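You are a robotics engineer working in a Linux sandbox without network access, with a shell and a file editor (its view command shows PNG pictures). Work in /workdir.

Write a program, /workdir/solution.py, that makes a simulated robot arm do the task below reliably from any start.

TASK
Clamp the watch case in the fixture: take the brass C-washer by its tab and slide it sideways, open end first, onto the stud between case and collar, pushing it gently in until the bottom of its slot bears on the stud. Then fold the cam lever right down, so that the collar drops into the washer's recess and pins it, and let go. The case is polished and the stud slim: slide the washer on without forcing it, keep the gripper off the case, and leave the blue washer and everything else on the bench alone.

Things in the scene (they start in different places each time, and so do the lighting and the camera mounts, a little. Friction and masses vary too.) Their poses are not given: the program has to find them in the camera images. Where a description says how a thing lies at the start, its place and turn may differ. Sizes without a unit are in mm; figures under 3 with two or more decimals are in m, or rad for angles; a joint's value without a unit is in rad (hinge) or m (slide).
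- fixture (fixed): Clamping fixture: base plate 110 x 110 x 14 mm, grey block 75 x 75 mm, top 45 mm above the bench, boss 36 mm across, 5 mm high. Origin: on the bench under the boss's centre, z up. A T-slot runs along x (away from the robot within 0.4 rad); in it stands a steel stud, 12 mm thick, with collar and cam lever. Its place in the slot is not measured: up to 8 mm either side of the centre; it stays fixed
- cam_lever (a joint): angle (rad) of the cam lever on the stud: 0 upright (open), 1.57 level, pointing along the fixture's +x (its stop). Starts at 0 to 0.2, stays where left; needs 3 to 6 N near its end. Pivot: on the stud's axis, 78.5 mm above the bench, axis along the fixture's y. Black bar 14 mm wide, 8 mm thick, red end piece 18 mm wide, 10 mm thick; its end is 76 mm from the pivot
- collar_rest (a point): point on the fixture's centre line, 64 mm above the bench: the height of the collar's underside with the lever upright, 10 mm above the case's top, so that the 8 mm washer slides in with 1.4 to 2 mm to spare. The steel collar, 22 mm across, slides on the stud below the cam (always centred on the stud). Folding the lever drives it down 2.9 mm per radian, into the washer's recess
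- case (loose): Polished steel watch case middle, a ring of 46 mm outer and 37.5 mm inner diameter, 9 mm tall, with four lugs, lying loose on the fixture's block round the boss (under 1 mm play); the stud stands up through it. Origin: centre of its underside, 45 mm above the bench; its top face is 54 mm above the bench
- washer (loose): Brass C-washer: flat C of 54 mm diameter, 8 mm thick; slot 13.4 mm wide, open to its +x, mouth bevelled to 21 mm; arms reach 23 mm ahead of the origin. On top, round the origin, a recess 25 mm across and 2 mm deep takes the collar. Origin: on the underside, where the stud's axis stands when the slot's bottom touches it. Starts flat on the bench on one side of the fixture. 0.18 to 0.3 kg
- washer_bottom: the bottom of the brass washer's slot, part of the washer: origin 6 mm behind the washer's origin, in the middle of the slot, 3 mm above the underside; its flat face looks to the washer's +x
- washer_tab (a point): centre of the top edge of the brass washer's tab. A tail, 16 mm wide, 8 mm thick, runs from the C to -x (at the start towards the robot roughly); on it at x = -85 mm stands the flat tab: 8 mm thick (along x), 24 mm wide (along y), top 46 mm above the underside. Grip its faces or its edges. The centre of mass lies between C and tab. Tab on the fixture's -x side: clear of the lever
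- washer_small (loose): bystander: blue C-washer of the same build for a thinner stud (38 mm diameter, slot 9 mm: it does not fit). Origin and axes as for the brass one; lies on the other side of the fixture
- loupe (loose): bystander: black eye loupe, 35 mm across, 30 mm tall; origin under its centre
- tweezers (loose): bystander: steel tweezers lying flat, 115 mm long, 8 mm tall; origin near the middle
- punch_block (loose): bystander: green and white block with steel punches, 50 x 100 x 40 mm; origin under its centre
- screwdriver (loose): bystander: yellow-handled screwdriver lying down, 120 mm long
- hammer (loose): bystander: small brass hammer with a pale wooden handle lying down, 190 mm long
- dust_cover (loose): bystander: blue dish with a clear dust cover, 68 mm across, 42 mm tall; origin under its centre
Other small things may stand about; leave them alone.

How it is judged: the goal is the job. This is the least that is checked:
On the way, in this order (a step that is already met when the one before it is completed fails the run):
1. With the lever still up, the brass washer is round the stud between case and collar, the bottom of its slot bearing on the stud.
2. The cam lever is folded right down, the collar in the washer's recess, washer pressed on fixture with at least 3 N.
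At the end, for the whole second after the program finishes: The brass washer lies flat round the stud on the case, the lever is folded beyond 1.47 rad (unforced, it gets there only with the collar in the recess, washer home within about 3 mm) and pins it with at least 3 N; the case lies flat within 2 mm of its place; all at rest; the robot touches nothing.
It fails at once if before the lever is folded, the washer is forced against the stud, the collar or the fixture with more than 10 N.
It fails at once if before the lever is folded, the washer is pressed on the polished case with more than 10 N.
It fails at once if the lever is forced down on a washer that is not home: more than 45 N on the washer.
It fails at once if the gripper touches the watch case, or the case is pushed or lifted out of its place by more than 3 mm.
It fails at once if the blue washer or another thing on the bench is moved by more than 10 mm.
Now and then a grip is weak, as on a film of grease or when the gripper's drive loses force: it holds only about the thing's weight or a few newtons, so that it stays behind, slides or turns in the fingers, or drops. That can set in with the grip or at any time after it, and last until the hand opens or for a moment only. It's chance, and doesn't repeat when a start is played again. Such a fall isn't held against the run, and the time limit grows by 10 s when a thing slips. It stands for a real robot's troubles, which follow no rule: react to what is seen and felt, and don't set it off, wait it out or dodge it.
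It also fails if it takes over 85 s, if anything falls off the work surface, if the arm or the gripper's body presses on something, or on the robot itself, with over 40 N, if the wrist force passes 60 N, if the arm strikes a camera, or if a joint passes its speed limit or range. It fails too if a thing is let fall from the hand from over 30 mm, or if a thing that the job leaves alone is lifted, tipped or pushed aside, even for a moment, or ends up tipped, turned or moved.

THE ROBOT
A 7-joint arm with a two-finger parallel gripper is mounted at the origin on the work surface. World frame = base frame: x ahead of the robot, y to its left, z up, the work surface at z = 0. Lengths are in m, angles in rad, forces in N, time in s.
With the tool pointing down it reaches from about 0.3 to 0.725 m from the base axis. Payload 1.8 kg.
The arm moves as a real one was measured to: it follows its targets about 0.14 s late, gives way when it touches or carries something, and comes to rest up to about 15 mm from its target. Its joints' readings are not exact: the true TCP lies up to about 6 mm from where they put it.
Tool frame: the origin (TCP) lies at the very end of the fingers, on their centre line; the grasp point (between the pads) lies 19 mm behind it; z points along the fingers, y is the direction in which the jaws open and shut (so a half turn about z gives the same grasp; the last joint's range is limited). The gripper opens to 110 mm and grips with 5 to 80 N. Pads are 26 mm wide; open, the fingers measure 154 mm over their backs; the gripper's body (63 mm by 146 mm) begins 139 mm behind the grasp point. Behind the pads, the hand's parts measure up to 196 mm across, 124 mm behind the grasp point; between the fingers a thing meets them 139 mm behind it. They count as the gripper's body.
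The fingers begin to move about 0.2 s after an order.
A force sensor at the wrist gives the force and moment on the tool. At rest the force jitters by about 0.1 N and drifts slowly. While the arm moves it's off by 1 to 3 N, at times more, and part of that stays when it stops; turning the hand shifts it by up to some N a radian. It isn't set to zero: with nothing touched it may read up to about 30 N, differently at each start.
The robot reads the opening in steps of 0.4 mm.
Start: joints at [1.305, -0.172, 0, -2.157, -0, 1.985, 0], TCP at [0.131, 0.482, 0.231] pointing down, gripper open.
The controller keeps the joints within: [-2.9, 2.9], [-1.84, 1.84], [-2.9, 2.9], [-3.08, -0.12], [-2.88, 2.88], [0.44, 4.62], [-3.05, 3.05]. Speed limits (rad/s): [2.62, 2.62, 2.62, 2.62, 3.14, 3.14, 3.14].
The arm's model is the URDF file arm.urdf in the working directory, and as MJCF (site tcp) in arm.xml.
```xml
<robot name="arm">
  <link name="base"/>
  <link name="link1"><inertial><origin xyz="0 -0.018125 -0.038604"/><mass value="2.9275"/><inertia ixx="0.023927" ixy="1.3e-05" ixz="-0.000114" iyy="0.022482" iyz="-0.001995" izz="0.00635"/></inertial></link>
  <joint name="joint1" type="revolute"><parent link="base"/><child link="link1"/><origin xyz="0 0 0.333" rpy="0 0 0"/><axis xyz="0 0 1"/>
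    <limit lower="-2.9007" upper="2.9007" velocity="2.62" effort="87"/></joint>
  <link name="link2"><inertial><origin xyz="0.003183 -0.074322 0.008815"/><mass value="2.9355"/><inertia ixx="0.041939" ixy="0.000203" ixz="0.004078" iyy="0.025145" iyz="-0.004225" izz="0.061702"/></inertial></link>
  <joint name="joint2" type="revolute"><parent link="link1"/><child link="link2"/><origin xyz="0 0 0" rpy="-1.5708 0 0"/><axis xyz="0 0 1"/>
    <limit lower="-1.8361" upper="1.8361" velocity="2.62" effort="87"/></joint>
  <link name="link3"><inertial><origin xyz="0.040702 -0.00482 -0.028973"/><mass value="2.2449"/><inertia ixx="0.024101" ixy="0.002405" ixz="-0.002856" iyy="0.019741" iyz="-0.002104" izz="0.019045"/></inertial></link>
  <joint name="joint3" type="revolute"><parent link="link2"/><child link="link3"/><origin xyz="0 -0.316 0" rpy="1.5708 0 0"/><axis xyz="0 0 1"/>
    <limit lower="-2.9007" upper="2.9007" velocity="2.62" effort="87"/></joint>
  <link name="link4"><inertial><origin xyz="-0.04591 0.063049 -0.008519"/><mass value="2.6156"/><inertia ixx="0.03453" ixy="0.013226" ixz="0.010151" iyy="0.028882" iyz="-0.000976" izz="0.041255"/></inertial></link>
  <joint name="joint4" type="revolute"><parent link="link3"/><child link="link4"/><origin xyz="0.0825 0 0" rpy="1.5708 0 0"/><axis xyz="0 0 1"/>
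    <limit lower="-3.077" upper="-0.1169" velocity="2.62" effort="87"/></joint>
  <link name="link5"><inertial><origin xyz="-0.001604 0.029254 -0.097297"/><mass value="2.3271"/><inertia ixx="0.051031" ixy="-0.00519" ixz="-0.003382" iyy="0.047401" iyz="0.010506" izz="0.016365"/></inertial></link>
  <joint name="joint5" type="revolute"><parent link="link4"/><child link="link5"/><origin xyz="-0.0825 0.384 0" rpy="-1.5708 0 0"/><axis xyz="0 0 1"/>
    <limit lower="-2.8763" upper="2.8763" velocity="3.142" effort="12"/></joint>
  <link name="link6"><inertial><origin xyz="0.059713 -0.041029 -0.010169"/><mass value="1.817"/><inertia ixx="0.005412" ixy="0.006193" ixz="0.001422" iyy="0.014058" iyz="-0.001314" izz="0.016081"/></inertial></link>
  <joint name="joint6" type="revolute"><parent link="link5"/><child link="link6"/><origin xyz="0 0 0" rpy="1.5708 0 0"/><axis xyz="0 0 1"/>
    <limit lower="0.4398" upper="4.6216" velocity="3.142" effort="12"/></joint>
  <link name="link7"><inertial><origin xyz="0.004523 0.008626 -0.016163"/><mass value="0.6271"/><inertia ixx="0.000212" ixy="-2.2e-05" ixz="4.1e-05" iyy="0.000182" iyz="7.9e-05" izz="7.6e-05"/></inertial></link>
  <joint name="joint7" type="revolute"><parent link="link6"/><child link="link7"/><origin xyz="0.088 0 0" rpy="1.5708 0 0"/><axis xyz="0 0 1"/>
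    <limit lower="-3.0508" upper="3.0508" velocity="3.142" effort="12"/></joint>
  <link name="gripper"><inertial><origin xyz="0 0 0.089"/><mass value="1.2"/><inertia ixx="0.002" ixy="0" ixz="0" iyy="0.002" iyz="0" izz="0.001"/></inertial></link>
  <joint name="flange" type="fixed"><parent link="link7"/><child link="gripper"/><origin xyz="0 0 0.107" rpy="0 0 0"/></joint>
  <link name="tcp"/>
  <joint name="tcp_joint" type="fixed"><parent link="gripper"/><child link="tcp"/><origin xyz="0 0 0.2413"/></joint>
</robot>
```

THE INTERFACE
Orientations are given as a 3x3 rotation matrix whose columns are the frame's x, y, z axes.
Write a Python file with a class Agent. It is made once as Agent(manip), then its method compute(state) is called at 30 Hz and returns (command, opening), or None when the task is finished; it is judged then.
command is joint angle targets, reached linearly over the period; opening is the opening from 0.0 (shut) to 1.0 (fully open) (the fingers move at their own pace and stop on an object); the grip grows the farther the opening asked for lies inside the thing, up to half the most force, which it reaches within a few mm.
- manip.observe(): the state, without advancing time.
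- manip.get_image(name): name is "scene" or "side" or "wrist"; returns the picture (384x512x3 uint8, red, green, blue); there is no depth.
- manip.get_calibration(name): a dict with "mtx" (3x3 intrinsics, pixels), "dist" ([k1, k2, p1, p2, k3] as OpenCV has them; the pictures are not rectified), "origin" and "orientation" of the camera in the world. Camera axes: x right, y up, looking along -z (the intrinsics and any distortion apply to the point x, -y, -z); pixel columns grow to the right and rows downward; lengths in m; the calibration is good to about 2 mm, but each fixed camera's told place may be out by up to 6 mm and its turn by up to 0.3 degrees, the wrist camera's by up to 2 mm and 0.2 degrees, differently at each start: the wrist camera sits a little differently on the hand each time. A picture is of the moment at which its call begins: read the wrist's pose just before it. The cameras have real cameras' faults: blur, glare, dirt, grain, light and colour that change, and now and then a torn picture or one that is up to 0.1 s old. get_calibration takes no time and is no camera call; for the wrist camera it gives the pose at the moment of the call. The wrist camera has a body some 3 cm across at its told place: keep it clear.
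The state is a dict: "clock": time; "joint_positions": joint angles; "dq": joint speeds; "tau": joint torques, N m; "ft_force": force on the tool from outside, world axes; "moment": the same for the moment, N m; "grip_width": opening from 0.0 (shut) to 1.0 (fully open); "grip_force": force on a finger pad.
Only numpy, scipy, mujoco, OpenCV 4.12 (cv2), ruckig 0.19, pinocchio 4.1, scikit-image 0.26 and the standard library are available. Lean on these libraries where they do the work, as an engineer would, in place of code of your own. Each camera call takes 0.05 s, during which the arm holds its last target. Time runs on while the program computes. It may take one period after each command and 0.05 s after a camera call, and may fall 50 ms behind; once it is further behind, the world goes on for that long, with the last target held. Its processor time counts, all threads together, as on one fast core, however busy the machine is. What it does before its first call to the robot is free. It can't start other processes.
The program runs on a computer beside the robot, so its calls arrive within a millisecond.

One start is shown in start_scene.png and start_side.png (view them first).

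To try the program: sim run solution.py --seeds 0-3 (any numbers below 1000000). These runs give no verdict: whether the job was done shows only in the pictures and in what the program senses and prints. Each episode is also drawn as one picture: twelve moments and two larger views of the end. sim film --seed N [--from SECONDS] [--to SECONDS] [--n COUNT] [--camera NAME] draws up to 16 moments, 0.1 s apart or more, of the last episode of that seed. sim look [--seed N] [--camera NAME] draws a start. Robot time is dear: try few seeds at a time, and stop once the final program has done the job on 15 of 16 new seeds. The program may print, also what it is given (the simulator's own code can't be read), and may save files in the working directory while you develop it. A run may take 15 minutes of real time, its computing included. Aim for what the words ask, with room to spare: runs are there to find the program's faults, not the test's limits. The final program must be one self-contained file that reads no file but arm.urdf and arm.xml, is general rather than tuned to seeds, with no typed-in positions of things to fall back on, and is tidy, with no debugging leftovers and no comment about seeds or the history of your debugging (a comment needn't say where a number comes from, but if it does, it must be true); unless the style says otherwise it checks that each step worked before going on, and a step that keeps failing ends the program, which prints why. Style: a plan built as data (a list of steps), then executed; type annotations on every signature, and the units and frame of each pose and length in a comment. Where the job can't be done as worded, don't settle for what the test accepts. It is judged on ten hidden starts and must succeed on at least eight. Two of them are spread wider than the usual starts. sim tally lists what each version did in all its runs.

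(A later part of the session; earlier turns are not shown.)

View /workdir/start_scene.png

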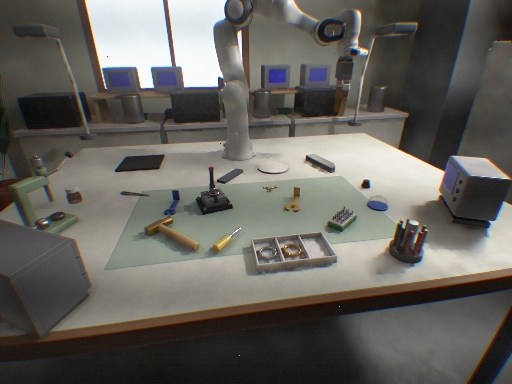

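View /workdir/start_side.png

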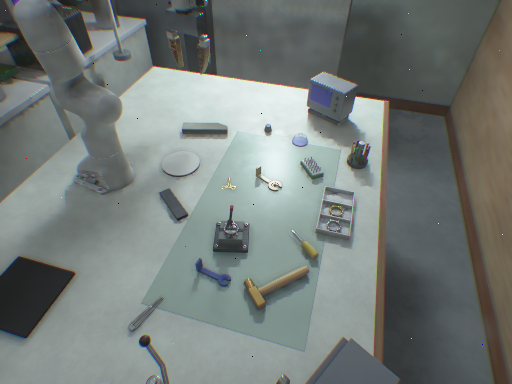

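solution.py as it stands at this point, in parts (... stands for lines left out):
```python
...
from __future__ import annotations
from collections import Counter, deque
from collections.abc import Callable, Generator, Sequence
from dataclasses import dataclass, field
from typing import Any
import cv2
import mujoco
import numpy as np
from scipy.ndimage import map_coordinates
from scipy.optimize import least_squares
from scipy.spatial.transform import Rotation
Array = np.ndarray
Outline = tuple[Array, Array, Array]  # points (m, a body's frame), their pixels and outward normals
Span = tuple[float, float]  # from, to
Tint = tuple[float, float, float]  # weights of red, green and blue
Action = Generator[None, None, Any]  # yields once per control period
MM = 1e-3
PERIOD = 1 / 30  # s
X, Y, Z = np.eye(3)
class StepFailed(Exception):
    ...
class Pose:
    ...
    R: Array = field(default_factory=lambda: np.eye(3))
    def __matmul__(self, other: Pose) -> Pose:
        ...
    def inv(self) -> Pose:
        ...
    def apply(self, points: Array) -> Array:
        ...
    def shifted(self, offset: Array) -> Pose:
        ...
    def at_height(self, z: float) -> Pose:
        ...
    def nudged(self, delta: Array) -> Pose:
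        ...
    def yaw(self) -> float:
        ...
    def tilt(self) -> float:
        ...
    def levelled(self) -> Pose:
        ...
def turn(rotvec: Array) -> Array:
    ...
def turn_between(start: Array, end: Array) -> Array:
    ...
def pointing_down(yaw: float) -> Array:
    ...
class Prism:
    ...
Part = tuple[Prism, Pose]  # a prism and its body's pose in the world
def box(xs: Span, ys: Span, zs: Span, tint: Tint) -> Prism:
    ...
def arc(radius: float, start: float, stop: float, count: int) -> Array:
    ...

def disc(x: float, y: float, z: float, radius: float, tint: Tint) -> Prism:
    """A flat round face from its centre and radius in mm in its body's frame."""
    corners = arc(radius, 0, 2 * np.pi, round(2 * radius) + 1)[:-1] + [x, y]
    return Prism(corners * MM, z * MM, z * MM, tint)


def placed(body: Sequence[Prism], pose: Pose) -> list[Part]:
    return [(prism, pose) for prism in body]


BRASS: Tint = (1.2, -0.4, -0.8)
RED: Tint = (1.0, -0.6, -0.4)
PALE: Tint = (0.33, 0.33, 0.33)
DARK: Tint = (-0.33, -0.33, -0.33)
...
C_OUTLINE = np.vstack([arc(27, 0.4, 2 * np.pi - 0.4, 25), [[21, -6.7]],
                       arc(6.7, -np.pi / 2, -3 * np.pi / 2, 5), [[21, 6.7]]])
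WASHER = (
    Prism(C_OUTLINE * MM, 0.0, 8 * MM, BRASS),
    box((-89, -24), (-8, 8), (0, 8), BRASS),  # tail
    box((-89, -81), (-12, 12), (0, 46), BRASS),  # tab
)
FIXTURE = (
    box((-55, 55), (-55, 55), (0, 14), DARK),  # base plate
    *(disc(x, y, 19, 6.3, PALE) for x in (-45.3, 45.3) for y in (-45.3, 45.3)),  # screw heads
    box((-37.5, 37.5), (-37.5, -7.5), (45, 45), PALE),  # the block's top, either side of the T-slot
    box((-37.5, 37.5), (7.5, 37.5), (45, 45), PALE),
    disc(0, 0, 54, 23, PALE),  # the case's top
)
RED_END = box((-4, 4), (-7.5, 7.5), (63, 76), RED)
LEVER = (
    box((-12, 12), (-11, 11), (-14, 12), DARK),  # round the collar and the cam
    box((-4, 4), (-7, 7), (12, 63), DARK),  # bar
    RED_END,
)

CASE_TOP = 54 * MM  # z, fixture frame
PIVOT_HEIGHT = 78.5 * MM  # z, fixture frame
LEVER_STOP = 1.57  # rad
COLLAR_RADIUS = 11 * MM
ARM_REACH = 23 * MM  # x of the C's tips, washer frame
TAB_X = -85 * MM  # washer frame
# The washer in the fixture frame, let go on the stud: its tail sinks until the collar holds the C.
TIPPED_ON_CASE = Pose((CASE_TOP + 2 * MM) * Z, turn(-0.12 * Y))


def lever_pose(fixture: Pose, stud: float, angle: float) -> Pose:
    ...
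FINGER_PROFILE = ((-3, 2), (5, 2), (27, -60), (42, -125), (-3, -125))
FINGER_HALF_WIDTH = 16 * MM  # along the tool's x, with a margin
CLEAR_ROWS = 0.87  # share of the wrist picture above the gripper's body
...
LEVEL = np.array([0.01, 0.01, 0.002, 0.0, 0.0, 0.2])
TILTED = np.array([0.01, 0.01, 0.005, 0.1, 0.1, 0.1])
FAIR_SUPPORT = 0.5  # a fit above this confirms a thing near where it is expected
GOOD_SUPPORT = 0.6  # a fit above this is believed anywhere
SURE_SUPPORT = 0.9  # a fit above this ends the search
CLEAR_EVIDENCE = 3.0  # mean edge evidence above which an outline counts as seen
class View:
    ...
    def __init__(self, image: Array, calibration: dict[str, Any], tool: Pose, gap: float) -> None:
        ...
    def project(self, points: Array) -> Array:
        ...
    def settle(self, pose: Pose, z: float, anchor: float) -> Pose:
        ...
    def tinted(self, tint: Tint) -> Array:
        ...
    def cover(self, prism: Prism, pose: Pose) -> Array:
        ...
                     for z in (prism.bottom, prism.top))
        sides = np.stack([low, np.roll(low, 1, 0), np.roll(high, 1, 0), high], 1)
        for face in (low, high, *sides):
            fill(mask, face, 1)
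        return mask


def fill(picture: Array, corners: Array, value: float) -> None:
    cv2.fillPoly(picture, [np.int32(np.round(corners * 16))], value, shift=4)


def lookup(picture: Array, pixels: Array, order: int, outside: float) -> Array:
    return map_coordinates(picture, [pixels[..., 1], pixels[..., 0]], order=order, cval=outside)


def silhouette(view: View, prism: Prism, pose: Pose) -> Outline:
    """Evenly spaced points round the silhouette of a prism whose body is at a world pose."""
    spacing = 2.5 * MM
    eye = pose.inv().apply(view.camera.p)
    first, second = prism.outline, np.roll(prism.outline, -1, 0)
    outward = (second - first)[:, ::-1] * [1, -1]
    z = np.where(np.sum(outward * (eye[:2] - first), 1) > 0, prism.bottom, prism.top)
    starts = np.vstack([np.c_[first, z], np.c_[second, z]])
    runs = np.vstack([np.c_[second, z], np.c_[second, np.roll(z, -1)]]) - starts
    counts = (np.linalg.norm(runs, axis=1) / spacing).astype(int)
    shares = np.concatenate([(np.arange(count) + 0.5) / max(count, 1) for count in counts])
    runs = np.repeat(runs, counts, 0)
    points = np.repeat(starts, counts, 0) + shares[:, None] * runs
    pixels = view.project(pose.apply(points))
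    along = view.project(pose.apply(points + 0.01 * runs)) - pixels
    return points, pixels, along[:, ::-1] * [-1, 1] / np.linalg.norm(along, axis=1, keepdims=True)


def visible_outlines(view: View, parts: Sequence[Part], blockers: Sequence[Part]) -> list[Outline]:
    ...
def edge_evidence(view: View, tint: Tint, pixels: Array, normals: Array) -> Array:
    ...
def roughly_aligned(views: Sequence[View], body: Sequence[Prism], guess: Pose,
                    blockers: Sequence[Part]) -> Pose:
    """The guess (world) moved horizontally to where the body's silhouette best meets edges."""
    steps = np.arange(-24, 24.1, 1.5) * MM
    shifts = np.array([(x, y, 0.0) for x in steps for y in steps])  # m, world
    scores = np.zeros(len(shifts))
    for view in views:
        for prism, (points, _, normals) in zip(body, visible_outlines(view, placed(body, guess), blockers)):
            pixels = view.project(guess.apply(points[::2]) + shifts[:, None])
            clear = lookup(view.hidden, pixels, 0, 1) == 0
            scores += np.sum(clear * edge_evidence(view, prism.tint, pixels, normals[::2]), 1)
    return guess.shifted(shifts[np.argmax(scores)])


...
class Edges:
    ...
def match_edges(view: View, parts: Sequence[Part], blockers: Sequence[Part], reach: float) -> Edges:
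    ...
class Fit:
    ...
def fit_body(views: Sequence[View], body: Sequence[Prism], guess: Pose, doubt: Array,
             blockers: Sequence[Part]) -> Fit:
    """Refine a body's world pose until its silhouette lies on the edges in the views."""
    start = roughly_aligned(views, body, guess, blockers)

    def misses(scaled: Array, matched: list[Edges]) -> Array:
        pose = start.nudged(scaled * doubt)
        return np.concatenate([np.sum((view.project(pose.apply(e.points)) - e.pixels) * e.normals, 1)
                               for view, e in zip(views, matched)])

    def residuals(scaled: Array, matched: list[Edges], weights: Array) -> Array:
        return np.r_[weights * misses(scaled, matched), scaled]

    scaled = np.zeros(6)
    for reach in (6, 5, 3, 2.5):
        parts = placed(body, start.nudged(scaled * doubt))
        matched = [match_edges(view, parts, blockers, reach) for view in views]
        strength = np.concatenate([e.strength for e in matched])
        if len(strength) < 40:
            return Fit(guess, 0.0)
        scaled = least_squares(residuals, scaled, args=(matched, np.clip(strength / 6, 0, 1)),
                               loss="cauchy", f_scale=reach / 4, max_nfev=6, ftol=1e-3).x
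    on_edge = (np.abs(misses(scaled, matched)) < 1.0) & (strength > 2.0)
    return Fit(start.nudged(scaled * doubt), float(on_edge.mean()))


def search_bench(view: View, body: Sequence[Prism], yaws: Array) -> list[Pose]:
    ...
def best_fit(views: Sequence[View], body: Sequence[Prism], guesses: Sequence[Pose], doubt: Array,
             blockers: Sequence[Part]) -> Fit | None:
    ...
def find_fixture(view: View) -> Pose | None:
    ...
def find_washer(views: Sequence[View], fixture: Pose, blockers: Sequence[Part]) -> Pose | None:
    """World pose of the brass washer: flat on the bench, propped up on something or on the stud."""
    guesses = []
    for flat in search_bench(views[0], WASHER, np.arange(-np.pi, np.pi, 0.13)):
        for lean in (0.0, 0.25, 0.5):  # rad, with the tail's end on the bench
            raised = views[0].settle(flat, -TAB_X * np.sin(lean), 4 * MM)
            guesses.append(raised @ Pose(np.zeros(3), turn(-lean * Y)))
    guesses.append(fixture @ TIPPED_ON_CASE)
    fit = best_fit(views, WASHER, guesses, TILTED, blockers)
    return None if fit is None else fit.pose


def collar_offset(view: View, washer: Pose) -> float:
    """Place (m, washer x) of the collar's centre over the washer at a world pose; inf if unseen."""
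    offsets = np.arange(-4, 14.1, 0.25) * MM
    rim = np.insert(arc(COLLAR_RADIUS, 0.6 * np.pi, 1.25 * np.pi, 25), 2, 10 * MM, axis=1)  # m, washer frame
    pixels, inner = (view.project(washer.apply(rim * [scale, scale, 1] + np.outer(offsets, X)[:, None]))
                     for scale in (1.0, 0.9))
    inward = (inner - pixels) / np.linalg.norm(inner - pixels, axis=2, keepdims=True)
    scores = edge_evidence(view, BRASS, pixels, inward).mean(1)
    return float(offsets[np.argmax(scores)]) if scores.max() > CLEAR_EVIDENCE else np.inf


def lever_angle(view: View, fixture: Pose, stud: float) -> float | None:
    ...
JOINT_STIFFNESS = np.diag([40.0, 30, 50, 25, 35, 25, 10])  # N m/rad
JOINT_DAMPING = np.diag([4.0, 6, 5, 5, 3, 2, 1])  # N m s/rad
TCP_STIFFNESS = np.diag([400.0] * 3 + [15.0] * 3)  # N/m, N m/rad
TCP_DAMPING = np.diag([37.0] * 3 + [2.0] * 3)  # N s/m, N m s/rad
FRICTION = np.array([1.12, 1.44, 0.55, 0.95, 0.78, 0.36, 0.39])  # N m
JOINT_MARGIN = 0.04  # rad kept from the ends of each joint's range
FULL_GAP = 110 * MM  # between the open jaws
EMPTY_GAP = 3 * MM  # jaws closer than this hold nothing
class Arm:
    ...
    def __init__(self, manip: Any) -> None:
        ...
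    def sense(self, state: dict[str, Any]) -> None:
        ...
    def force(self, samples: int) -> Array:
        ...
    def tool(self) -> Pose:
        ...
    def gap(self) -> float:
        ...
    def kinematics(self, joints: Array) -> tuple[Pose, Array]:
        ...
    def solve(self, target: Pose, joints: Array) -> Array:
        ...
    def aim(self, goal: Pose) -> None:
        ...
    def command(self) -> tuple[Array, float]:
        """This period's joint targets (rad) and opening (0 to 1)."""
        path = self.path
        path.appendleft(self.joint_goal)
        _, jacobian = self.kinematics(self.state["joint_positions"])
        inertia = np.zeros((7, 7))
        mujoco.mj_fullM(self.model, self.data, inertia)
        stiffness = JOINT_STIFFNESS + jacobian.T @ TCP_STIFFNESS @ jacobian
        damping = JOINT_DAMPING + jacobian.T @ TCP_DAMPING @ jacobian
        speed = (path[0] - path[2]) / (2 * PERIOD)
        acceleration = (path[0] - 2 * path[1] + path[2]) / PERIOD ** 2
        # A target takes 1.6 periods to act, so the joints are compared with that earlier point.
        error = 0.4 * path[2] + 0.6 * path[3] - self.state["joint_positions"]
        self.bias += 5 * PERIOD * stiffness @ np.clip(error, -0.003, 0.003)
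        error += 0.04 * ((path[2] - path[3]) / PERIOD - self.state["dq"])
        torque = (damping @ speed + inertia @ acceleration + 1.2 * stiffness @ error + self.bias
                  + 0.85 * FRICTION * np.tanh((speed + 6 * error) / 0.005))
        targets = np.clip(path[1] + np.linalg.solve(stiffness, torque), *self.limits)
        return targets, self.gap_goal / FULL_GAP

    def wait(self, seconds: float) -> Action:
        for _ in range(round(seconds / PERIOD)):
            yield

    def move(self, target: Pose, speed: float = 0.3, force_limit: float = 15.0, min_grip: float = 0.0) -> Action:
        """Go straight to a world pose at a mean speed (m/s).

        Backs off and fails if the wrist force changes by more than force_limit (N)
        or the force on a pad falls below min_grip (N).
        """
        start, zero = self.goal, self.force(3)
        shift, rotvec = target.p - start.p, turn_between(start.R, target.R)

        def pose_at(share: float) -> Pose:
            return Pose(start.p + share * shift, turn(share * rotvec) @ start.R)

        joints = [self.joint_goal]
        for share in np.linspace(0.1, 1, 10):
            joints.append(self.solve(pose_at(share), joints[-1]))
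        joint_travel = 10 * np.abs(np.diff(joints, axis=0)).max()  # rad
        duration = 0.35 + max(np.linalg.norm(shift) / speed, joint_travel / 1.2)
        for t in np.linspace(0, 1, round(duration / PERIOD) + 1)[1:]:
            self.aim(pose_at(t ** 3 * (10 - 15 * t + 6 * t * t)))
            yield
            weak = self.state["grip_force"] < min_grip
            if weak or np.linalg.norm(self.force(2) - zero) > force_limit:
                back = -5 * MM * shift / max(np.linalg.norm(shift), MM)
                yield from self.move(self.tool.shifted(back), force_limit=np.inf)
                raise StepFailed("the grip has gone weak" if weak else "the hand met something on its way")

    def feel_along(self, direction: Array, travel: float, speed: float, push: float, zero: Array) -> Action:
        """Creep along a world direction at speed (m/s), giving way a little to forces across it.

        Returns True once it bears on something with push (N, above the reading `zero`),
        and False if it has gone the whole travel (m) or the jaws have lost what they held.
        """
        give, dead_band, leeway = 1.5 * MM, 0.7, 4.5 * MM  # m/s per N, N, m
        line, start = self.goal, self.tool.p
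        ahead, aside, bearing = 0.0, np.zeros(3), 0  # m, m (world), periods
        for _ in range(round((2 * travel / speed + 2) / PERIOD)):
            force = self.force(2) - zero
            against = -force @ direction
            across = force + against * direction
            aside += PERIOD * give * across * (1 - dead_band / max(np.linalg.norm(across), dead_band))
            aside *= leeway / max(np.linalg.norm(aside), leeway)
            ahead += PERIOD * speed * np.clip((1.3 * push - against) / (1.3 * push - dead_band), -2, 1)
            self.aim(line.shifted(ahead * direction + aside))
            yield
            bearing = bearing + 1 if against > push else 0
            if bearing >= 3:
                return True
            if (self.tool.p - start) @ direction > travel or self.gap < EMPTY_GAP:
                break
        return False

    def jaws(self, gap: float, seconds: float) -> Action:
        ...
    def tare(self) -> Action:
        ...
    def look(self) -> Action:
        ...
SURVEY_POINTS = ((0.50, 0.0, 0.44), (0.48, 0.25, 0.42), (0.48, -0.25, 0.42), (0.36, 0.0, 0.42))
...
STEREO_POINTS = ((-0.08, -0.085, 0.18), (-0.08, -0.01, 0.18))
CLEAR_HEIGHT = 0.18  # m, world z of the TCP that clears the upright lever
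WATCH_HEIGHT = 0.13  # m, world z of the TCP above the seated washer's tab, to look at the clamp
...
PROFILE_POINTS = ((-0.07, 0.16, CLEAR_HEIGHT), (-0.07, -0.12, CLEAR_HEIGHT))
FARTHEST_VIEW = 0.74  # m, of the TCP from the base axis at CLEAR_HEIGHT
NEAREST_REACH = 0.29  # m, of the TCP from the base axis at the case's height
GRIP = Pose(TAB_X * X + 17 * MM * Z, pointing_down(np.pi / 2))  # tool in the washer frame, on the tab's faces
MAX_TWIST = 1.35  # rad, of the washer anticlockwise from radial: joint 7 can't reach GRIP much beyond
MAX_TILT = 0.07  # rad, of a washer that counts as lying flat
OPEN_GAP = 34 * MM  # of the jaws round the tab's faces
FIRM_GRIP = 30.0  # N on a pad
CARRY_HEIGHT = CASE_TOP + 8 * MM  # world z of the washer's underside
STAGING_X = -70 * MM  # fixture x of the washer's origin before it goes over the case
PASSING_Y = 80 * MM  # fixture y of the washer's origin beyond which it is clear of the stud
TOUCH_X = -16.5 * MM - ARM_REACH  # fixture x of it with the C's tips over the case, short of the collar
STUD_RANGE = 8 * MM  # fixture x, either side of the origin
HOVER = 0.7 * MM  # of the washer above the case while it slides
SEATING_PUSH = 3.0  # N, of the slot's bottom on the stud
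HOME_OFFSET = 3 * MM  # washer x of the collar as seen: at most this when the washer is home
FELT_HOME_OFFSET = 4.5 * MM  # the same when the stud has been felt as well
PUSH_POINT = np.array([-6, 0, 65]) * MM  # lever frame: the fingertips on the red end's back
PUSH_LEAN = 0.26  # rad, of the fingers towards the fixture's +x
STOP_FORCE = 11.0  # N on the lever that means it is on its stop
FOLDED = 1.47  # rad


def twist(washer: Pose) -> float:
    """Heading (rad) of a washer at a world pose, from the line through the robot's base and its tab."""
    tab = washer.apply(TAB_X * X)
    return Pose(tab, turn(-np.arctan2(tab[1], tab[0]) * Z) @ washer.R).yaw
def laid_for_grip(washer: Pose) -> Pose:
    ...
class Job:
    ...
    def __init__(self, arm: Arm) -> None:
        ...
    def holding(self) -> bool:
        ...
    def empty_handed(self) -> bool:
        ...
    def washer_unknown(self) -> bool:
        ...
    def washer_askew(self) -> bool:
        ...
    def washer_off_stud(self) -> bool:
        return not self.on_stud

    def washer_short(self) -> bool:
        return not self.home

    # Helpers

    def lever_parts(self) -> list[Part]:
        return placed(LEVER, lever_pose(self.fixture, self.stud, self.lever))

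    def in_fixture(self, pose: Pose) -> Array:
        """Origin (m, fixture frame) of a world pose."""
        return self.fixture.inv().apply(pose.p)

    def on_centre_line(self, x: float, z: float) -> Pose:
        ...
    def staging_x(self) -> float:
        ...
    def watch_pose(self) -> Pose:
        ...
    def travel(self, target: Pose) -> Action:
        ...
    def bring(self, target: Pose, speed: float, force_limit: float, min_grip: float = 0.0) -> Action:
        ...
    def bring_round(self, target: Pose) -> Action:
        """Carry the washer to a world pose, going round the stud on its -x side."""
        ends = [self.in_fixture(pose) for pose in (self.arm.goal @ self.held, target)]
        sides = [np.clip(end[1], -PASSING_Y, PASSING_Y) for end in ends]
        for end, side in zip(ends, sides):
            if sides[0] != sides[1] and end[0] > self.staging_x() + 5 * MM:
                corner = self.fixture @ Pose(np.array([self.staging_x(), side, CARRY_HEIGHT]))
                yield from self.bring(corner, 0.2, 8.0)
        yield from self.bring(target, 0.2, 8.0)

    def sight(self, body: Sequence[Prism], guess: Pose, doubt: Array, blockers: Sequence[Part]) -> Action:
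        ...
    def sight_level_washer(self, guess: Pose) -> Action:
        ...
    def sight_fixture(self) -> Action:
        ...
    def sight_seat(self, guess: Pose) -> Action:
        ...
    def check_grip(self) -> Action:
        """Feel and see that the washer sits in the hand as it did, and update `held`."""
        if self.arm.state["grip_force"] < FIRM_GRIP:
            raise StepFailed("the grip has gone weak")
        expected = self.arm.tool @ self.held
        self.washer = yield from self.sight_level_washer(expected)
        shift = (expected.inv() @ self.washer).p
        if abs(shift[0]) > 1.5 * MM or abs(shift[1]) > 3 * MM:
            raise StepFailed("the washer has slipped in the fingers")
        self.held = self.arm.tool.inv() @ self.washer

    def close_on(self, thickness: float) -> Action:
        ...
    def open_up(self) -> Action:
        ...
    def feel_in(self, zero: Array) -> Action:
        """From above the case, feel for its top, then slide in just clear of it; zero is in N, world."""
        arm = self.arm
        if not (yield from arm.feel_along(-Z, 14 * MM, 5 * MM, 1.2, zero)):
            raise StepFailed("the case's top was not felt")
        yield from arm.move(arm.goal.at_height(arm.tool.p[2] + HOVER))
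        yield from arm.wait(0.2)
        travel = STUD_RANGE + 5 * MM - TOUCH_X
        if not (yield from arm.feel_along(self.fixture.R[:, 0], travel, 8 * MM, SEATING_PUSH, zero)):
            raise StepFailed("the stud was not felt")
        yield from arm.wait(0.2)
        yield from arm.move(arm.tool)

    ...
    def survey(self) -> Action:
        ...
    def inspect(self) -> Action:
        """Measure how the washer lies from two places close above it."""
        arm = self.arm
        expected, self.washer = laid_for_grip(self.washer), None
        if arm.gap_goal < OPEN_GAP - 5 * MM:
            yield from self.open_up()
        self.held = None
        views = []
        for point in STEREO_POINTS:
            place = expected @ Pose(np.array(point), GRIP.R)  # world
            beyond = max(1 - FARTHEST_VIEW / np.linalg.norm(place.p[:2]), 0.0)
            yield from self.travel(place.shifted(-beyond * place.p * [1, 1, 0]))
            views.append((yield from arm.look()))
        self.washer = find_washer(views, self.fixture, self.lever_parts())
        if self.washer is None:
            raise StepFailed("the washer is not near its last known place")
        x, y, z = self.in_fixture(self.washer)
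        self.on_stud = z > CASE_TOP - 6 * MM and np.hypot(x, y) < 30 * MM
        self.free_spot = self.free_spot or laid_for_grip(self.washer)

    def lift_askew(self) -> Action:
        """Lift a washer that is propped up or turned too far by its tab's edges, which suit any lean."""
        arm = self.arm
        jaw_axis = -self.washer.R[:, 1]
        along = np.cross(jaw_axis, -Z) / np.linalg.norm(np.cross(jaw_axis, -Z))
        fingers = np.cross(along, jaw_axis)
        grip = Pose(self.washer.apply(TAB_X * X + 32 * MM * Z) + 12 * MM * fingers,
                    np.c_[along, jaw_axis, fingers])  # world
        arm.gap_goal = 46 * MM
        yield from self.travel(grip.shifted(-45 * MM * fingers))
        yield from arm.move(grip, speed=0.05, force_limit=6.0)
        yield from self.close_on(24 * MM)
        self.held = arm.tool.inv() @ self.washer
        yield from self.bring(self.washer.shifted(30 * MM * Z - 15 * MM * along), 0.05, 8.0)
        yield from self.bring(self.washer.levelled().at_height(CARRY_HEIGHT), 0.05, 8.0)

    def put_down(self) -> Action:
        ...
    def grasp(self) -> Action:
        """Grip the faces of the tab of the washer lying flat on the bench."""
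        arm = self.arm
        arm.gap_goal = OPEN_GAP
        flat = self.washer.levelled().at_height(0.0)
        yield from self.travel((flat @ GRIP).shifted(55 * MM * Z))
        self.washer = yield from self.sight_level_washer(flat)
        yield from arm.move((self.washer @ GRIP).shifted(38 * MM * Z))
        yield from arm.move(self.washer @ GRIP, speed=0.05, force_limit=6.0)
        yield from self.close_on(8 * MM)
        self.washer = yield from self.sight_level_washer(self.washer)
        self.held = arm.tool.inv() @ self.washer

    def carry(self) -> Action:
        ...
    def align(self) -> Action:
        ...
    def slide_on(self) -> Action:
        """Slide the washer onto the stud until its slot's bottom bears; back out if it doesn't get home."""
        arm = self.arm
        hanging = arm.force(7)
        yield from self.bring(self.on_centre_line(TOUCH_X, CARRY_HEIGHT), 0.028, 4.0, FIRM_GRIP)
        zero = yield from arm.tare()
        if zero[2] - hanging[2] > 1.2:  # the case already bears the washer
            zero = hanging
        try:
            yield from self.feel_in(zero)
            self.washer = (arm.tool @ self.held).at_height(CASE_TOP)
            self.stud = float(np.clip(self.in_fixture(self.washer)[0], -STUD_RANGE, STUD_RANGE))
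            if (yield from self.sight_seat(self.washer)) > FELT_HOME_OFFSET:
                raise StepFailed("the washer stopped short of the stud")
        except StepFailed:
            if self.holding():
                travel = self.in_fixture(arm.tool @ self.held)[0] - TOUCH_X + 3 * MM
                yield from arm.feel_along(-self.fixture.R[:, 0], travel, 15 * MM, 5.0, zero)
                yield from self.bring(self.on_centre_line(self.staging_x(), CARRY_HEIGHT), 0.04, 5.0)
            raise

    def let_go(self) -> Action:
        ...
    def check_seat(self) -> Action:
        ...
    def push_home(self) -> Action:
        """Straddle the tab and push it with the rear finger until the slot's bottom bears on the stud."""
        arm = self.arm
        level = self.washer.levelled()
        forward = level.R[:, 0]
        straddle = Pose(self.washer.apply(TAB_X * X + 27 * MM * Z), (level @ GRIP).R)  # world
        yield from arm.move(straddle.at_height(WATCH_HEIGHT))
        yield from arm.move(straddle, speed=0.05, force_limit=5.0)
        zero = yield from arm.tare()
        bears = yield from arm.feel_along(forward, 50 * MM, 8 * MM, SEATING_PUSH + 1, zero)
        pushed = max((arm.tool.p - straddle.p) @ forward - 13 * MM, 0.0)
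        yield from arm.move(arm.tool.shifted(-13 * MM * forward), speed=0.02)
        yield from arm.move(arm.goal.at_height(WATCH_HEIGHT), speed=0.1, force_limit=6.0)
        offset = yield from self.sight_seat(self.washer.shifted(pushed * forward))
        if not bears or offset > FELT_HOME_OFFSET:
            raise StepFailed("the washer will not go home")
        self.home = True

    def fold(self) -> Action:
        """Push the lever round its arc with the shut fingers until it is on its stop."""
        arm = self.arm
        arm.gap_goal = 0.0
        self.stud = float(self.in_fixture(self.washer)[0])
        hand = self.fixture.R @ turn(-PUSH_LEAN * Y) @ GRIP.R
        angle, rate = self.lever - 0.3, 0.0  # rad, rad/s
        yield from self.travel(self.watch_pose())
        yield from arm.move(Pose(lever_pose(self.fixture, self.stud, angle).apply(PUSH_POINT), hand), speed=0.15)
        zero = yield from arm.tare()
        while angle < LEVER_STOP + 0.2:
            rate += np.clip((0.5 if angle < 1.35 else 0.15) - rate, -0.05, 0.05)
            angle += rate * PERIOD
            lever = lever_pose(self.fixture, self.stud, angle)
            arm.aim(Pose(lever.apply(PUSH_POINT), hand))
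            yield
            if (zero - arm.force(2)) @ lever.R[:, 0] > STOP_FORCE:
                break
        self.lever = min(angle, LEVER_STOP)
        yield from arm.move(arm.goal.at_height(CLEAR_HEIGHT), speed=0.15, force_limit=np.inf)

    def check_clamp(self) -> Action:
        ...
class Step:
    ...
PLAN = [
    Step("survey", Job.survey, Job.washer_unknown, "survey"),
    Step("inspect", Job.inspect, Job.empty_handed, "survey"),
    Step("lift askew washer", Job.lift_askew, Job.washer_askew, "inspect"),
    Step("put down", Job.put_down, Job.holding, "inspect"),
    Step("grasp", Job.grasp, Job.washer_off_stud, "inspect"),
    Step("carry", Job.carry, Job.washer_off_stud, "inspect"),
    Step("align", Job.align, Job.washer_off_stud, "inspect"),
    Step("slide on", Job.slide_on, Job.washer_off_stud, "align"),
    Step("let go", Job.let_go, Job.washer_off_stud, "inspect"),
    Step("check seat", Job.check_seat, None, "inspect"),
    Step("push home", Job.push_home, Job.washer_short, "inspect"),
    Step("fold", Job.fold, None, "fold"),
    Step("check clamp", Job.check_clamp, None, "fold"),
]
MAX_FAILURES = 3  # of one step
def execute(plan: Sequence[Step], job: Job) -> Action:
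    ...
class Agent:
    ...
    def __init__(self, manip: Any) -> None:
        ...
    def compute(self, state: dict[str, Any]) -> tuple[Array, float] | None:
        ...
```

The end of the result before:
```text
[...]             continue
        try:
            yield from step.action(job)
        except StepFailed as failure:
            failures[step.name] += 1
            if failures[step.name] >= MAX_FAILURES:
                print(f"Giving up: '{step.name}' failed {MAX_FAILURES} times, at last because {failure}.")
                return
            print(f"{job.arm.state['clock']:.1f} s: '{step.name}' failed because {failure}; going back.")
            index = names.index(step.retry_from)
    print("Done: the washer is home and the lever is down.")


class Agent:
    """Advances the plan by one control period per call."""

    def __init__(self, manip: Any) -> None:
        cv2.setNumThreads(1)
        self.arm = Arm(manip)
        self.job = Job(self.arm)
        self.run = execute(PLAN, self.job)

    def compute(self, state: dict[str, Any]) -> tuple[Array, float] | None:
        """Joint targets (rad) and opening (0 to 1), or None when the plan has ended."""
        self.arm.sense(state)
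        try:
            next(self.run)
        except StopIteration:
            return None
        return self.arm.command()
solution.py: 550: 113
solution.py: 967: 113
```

```bash
cd /workdir; python - <<'E'
s=open('solution.py').read()
def rep(a,b,n=1):
    global s
    assert s.count(a)==n,(a,s.count(a)); s=s.replace(a,b)
rep(", 4 * MM)",", WASHER_MIDDLE)",3)
rep("COLLAR_RADIUS = 11 * MM\n","COLLAR_RADIUS = 11 * MM  # about the stud's axis\nWASHER_MIDDLE = 4 * MM  # z of the middle of the C, washer frame\n")
rep("-> list[Part]:\n    return [(prism","-> list[Part]:\n    \"\"\"A body's prisms at a world pose.\"\"\"\n    return [(prism")
rep("value: float) -> None:\n    cv2.fillPoly","value: float) -> None:\n    \"\"\"Paint a polygon whose corners are in fractional pixels.\"\"\"\n    cv2.fillPoly")
rep("outside: float) -> Array:\n","outside: float) -> Array:\n    \"\"\"A picture's values at pixels (column, row): nearest for order 0, interpolated for order 1.\"\"\"\n")
rep("    spacing = 2.5 * MM\n    eye = pose.inv().apply(view.camera.p)\n","    spacing = 2.5 * MM  # along the silhouette\n    eye = pose.inv().apply(view.camera.p)  # m, the body's frame\n")
rep("    z = np.where(np.sum(outward","    # A side that faces the camera shows its bottom edge, the others their top edge.\n    z = np.where(np.sum(outward")
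rep("steps = np.arange(-24, 24.1, 1.5) * MM\n","steps = np.arange(-24, 24.1, 1.5) * MM  # world x and y\n")
rep("    scaled = np.zeros(6)\n    for reach in (6, 5, 3, 2.5):","    scaled = np.zeros(6)  # the correction, in units of the doubt\n    for reach in (6, 5, 3, 2.5):  # pixels")
rep("offsets = np.arange(-4, 14.1, 0.25) * MM\n","offsets = np.arange(-4, 14.1, 0.25) * MM  # washer x\n")
rep("    guesses = []\n","    guesses = []  # world\n")
rep("FOLDED = 1.47  # rad","FOLDED = 1.47  # rad, the least angle of a lever that is right down")
rep("# A target takes 1.6 periods to act, so","# A target takes about 1.6 periods to act, so")
rep("        torque = (damping","        # The torque wanted: feed-forward, feedback, and most of the friction in the direction needed.\n        torque = (damping")
rep("    def move(self, target: Pose, speed: float = 0.3, force_limit: float = 15.0, min_grip: float = 0.0) -> Action:","    def move(self, target: Pose, speed: float = 0.3, force_limit: float = 15.0,\n             min_grip: float = 0.0) -> Action:")
rep("turn_between(start.R, target.R)\n\n","turn_between(start.R, target.R)  # m, rad, world\n\n")
rep("joint_travel / 1.2)\n","joint_travel / 1.2)  # s\n")
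rep("/ max(np.linalg.norm(shift), MM)\n","/ max(np.linalg.norm(shift), MM)  # world\n")
rep("line, start = self.goal, self.tool.p\n","line, start = self.goal, self.tool.p  # world\n")
rep("        yield from arm.move(Pose(lever_pose(self.fixture, self.stud, angle).apply(PUSH_POINT), hand), speed=0.15)\n","        lever = lever_pose(self.fixture, self.stud, angle)  # world\n        yield from arm.move(Pose(lever.apply(PUSH_POINT), hand), speed=0.15)\n")
rep("turn(-PUSH_LEAN * Y) @ GRIP.R\n","turn(-PUSH_LEAN * Y) @ GRIP.R  # world\n")
rep("for pose in (self.arm.goal @ self.held, target)]\n","for pose in (self.arm.goal @ self.held, target)]  # m, fixture frame\n")
rep("PASSING_Y) for end in ends]\n","PASSING_Y) for end in ends]  # m, fixture y\n")
rep("side, CARRY_HEIGHT]))\n","side, CARRY_HEIGHT]))  # world\n")
rep("        expected = self.arm.tool @ self.held\n","        expected = self.arm.tool @ self.held  # world\n")
rep("shift = (expected.inv() @ self.washer).p\n","shift = (expected.inv() @ self.washer).p  # m, washer frame\n")
rep("travel = STUD_RANGE + 5 * MM - TOUCH_X\n","travel = STUD_RANGE + 5 * MM - TOUCH_X  # fixture x\n")
rep("laid_for_grip(self.washer), None\n","laid_for_grip(self.washer), None  # world\n")
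rep("x, y, z = self.in_fixture(self.washer)\n","x, y, z = self.in_fixture(self.washer)  # m, fixture frame\n")
rep("jaw_axis = -self.washer.R[:, 1]\n","jaw_axis = -self.washer.R[:, 1]  # world, as are the tool's other two axes\n")
rep("flat = self.washer.levelled().at_height(0.0)\n","flat = self.washer.levelled().at_height(0.0)  # world\n")
rep("hanging = arm.force(7)\n","hanging = arm.force(7)  # N, world\n")
rep("- TOUCH_X + 3 * MM\n","- TOUCH_X + 3 * MM  # fixture x\n")
rep("        level = self.washer.levelled()\n        forward = level.R[:, 0]\n","        level = self.washer.levelled()  # world\n        forward = level.R[:, 0]\n        play = (OPEN_GAP - 8 * MM) / 2  # between each finger and the tab, washer x\n")
rep("@ forward - 13 * MM, 0.0)\n","@ forward - play, 0.0)  # m, washer x\n")
rep("shifted(-13 * MM * forward)","shifted(-play * forward)")
rep('"""Lift a washer that is propped up or turned too far by its tab\'s edges, which suit any lean."""','"""Lift a propped-up or over-turned washer, gripping the tab\'s edges, which suit any lean."""'.replace("over-turned","awkwardly turned"))
open('solution.py','w').write(s)
import ast
for n in ast.walk(ast.parse(s)):
    if isinstance(n,ast.FunctionDef):
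        assert n.returns is not None and all(a.annotation or a.arg=='self' for a in n.args.args),n.name
    assert not isinstance(n,ast.Lambda) or n.lineno<60
print(max(map(len,s.splitlines())))
E
md5sum solution.py; sim run solution.py --seeds 2000-2007 | grep -v -e printed
```

```text
110
3e8130f138fed6ddd6045e458c9f6bcd  solution.py
seed 2000: ran (39.64 s, 1.89 s of it while the program computed)
  peaks (forces smoothed over 0.04 s; joint_speed as a share of its limit): {'wrist_N': 14.74, 'joint_speed': 0.49}
    Done: the washer is home and the lever is down.
seed 2001: ran (40.57 s, 2.02 s of it while the program computed)
  peaks (forces smoothed over 0.04 s; joint_speed as a share of its limit): {'wrist_N': 13.77, 'joint_speed': 0.54}
    Done: the washer is home and the lever is down.
seed 2002: ran (38.13 s, 1.85 s of it while the program computed)
  peaks (forces smoothed over 0.04 s; joint_speed as a share of its limit): {'wrist_N': 13.32, 'joint_speed': 0.49}
    Done: the washer is home and the lever is down.
seed 2003: ran (41.08 s, 1.9 s of it while the program computed)
  peaks (forces smoothed over 0.04 s; joint_speed as a share of its limit): {'wrist_N': 14.0, 'joint_speed': 0.5}
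    Done: the washer is home and the lever is down.
seed 2004: ran (40.03 s, 1.58 s of it while the program computed)
  peaks (forces smoothed over 0.04 s; joint_speed as a share of its limit): {'wrist_N': 14.75, 'joint_speed': 0.59}
    Done: the washer is home and the lever is down.
seed 2005: ran (45.88 s, 2.38 s of it while the program computed)
  peaks (forces smoothed over 0.04 s; joint_speed as a share of its limit): {'wrist_N': 14.05, 'joint_speed': 0.56}
    10.5 s: 'grasp' failed because the fingers have no firm hold of the tab; going back.
    Done: the washer is home and the lever is down.
seed 2006: ran (40.08 s, 1.69 s of it while the program computed)
  peaks (forces smoothed over 0.04 s; joint_speed as a share of its limit): {'wrist_N': 13.16, 'joint_speed': 0.5}
    Done: the washer is home and the lever is down.
seed 2007: ran (40.11 s, 1.79 s of it while the program computed)
  peaks (forces smoothed over 0.04 s; joint_speed as a share of its limit): {'wrist_N': 14.55, 'joint_speed': 0.55}
    Done: the washer is home and the lever is down.
seed 2000 drawn, picture: /workdir/pics/film_52_2000.png
seed 2001 drawn, picture: /workdir/pics/film_52_2001.png
seed 2002 drawn, picture: /workdir/pics/film_52_2002.png
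seed 2003 drawn, picture: /workdir/pics/film_52_2003.png
seed 2004 drawn, picture: /workdir/pics/film_52_2004.png
seed 2005 drawn, picture: /workdir/pics/film_52_2005.png
seed 2006 drawn, picture: /workdir/pics/film_52_2006.png
seed 2007 drawn, picture: /workdir/pics/film_52_2007.png
8 run
```

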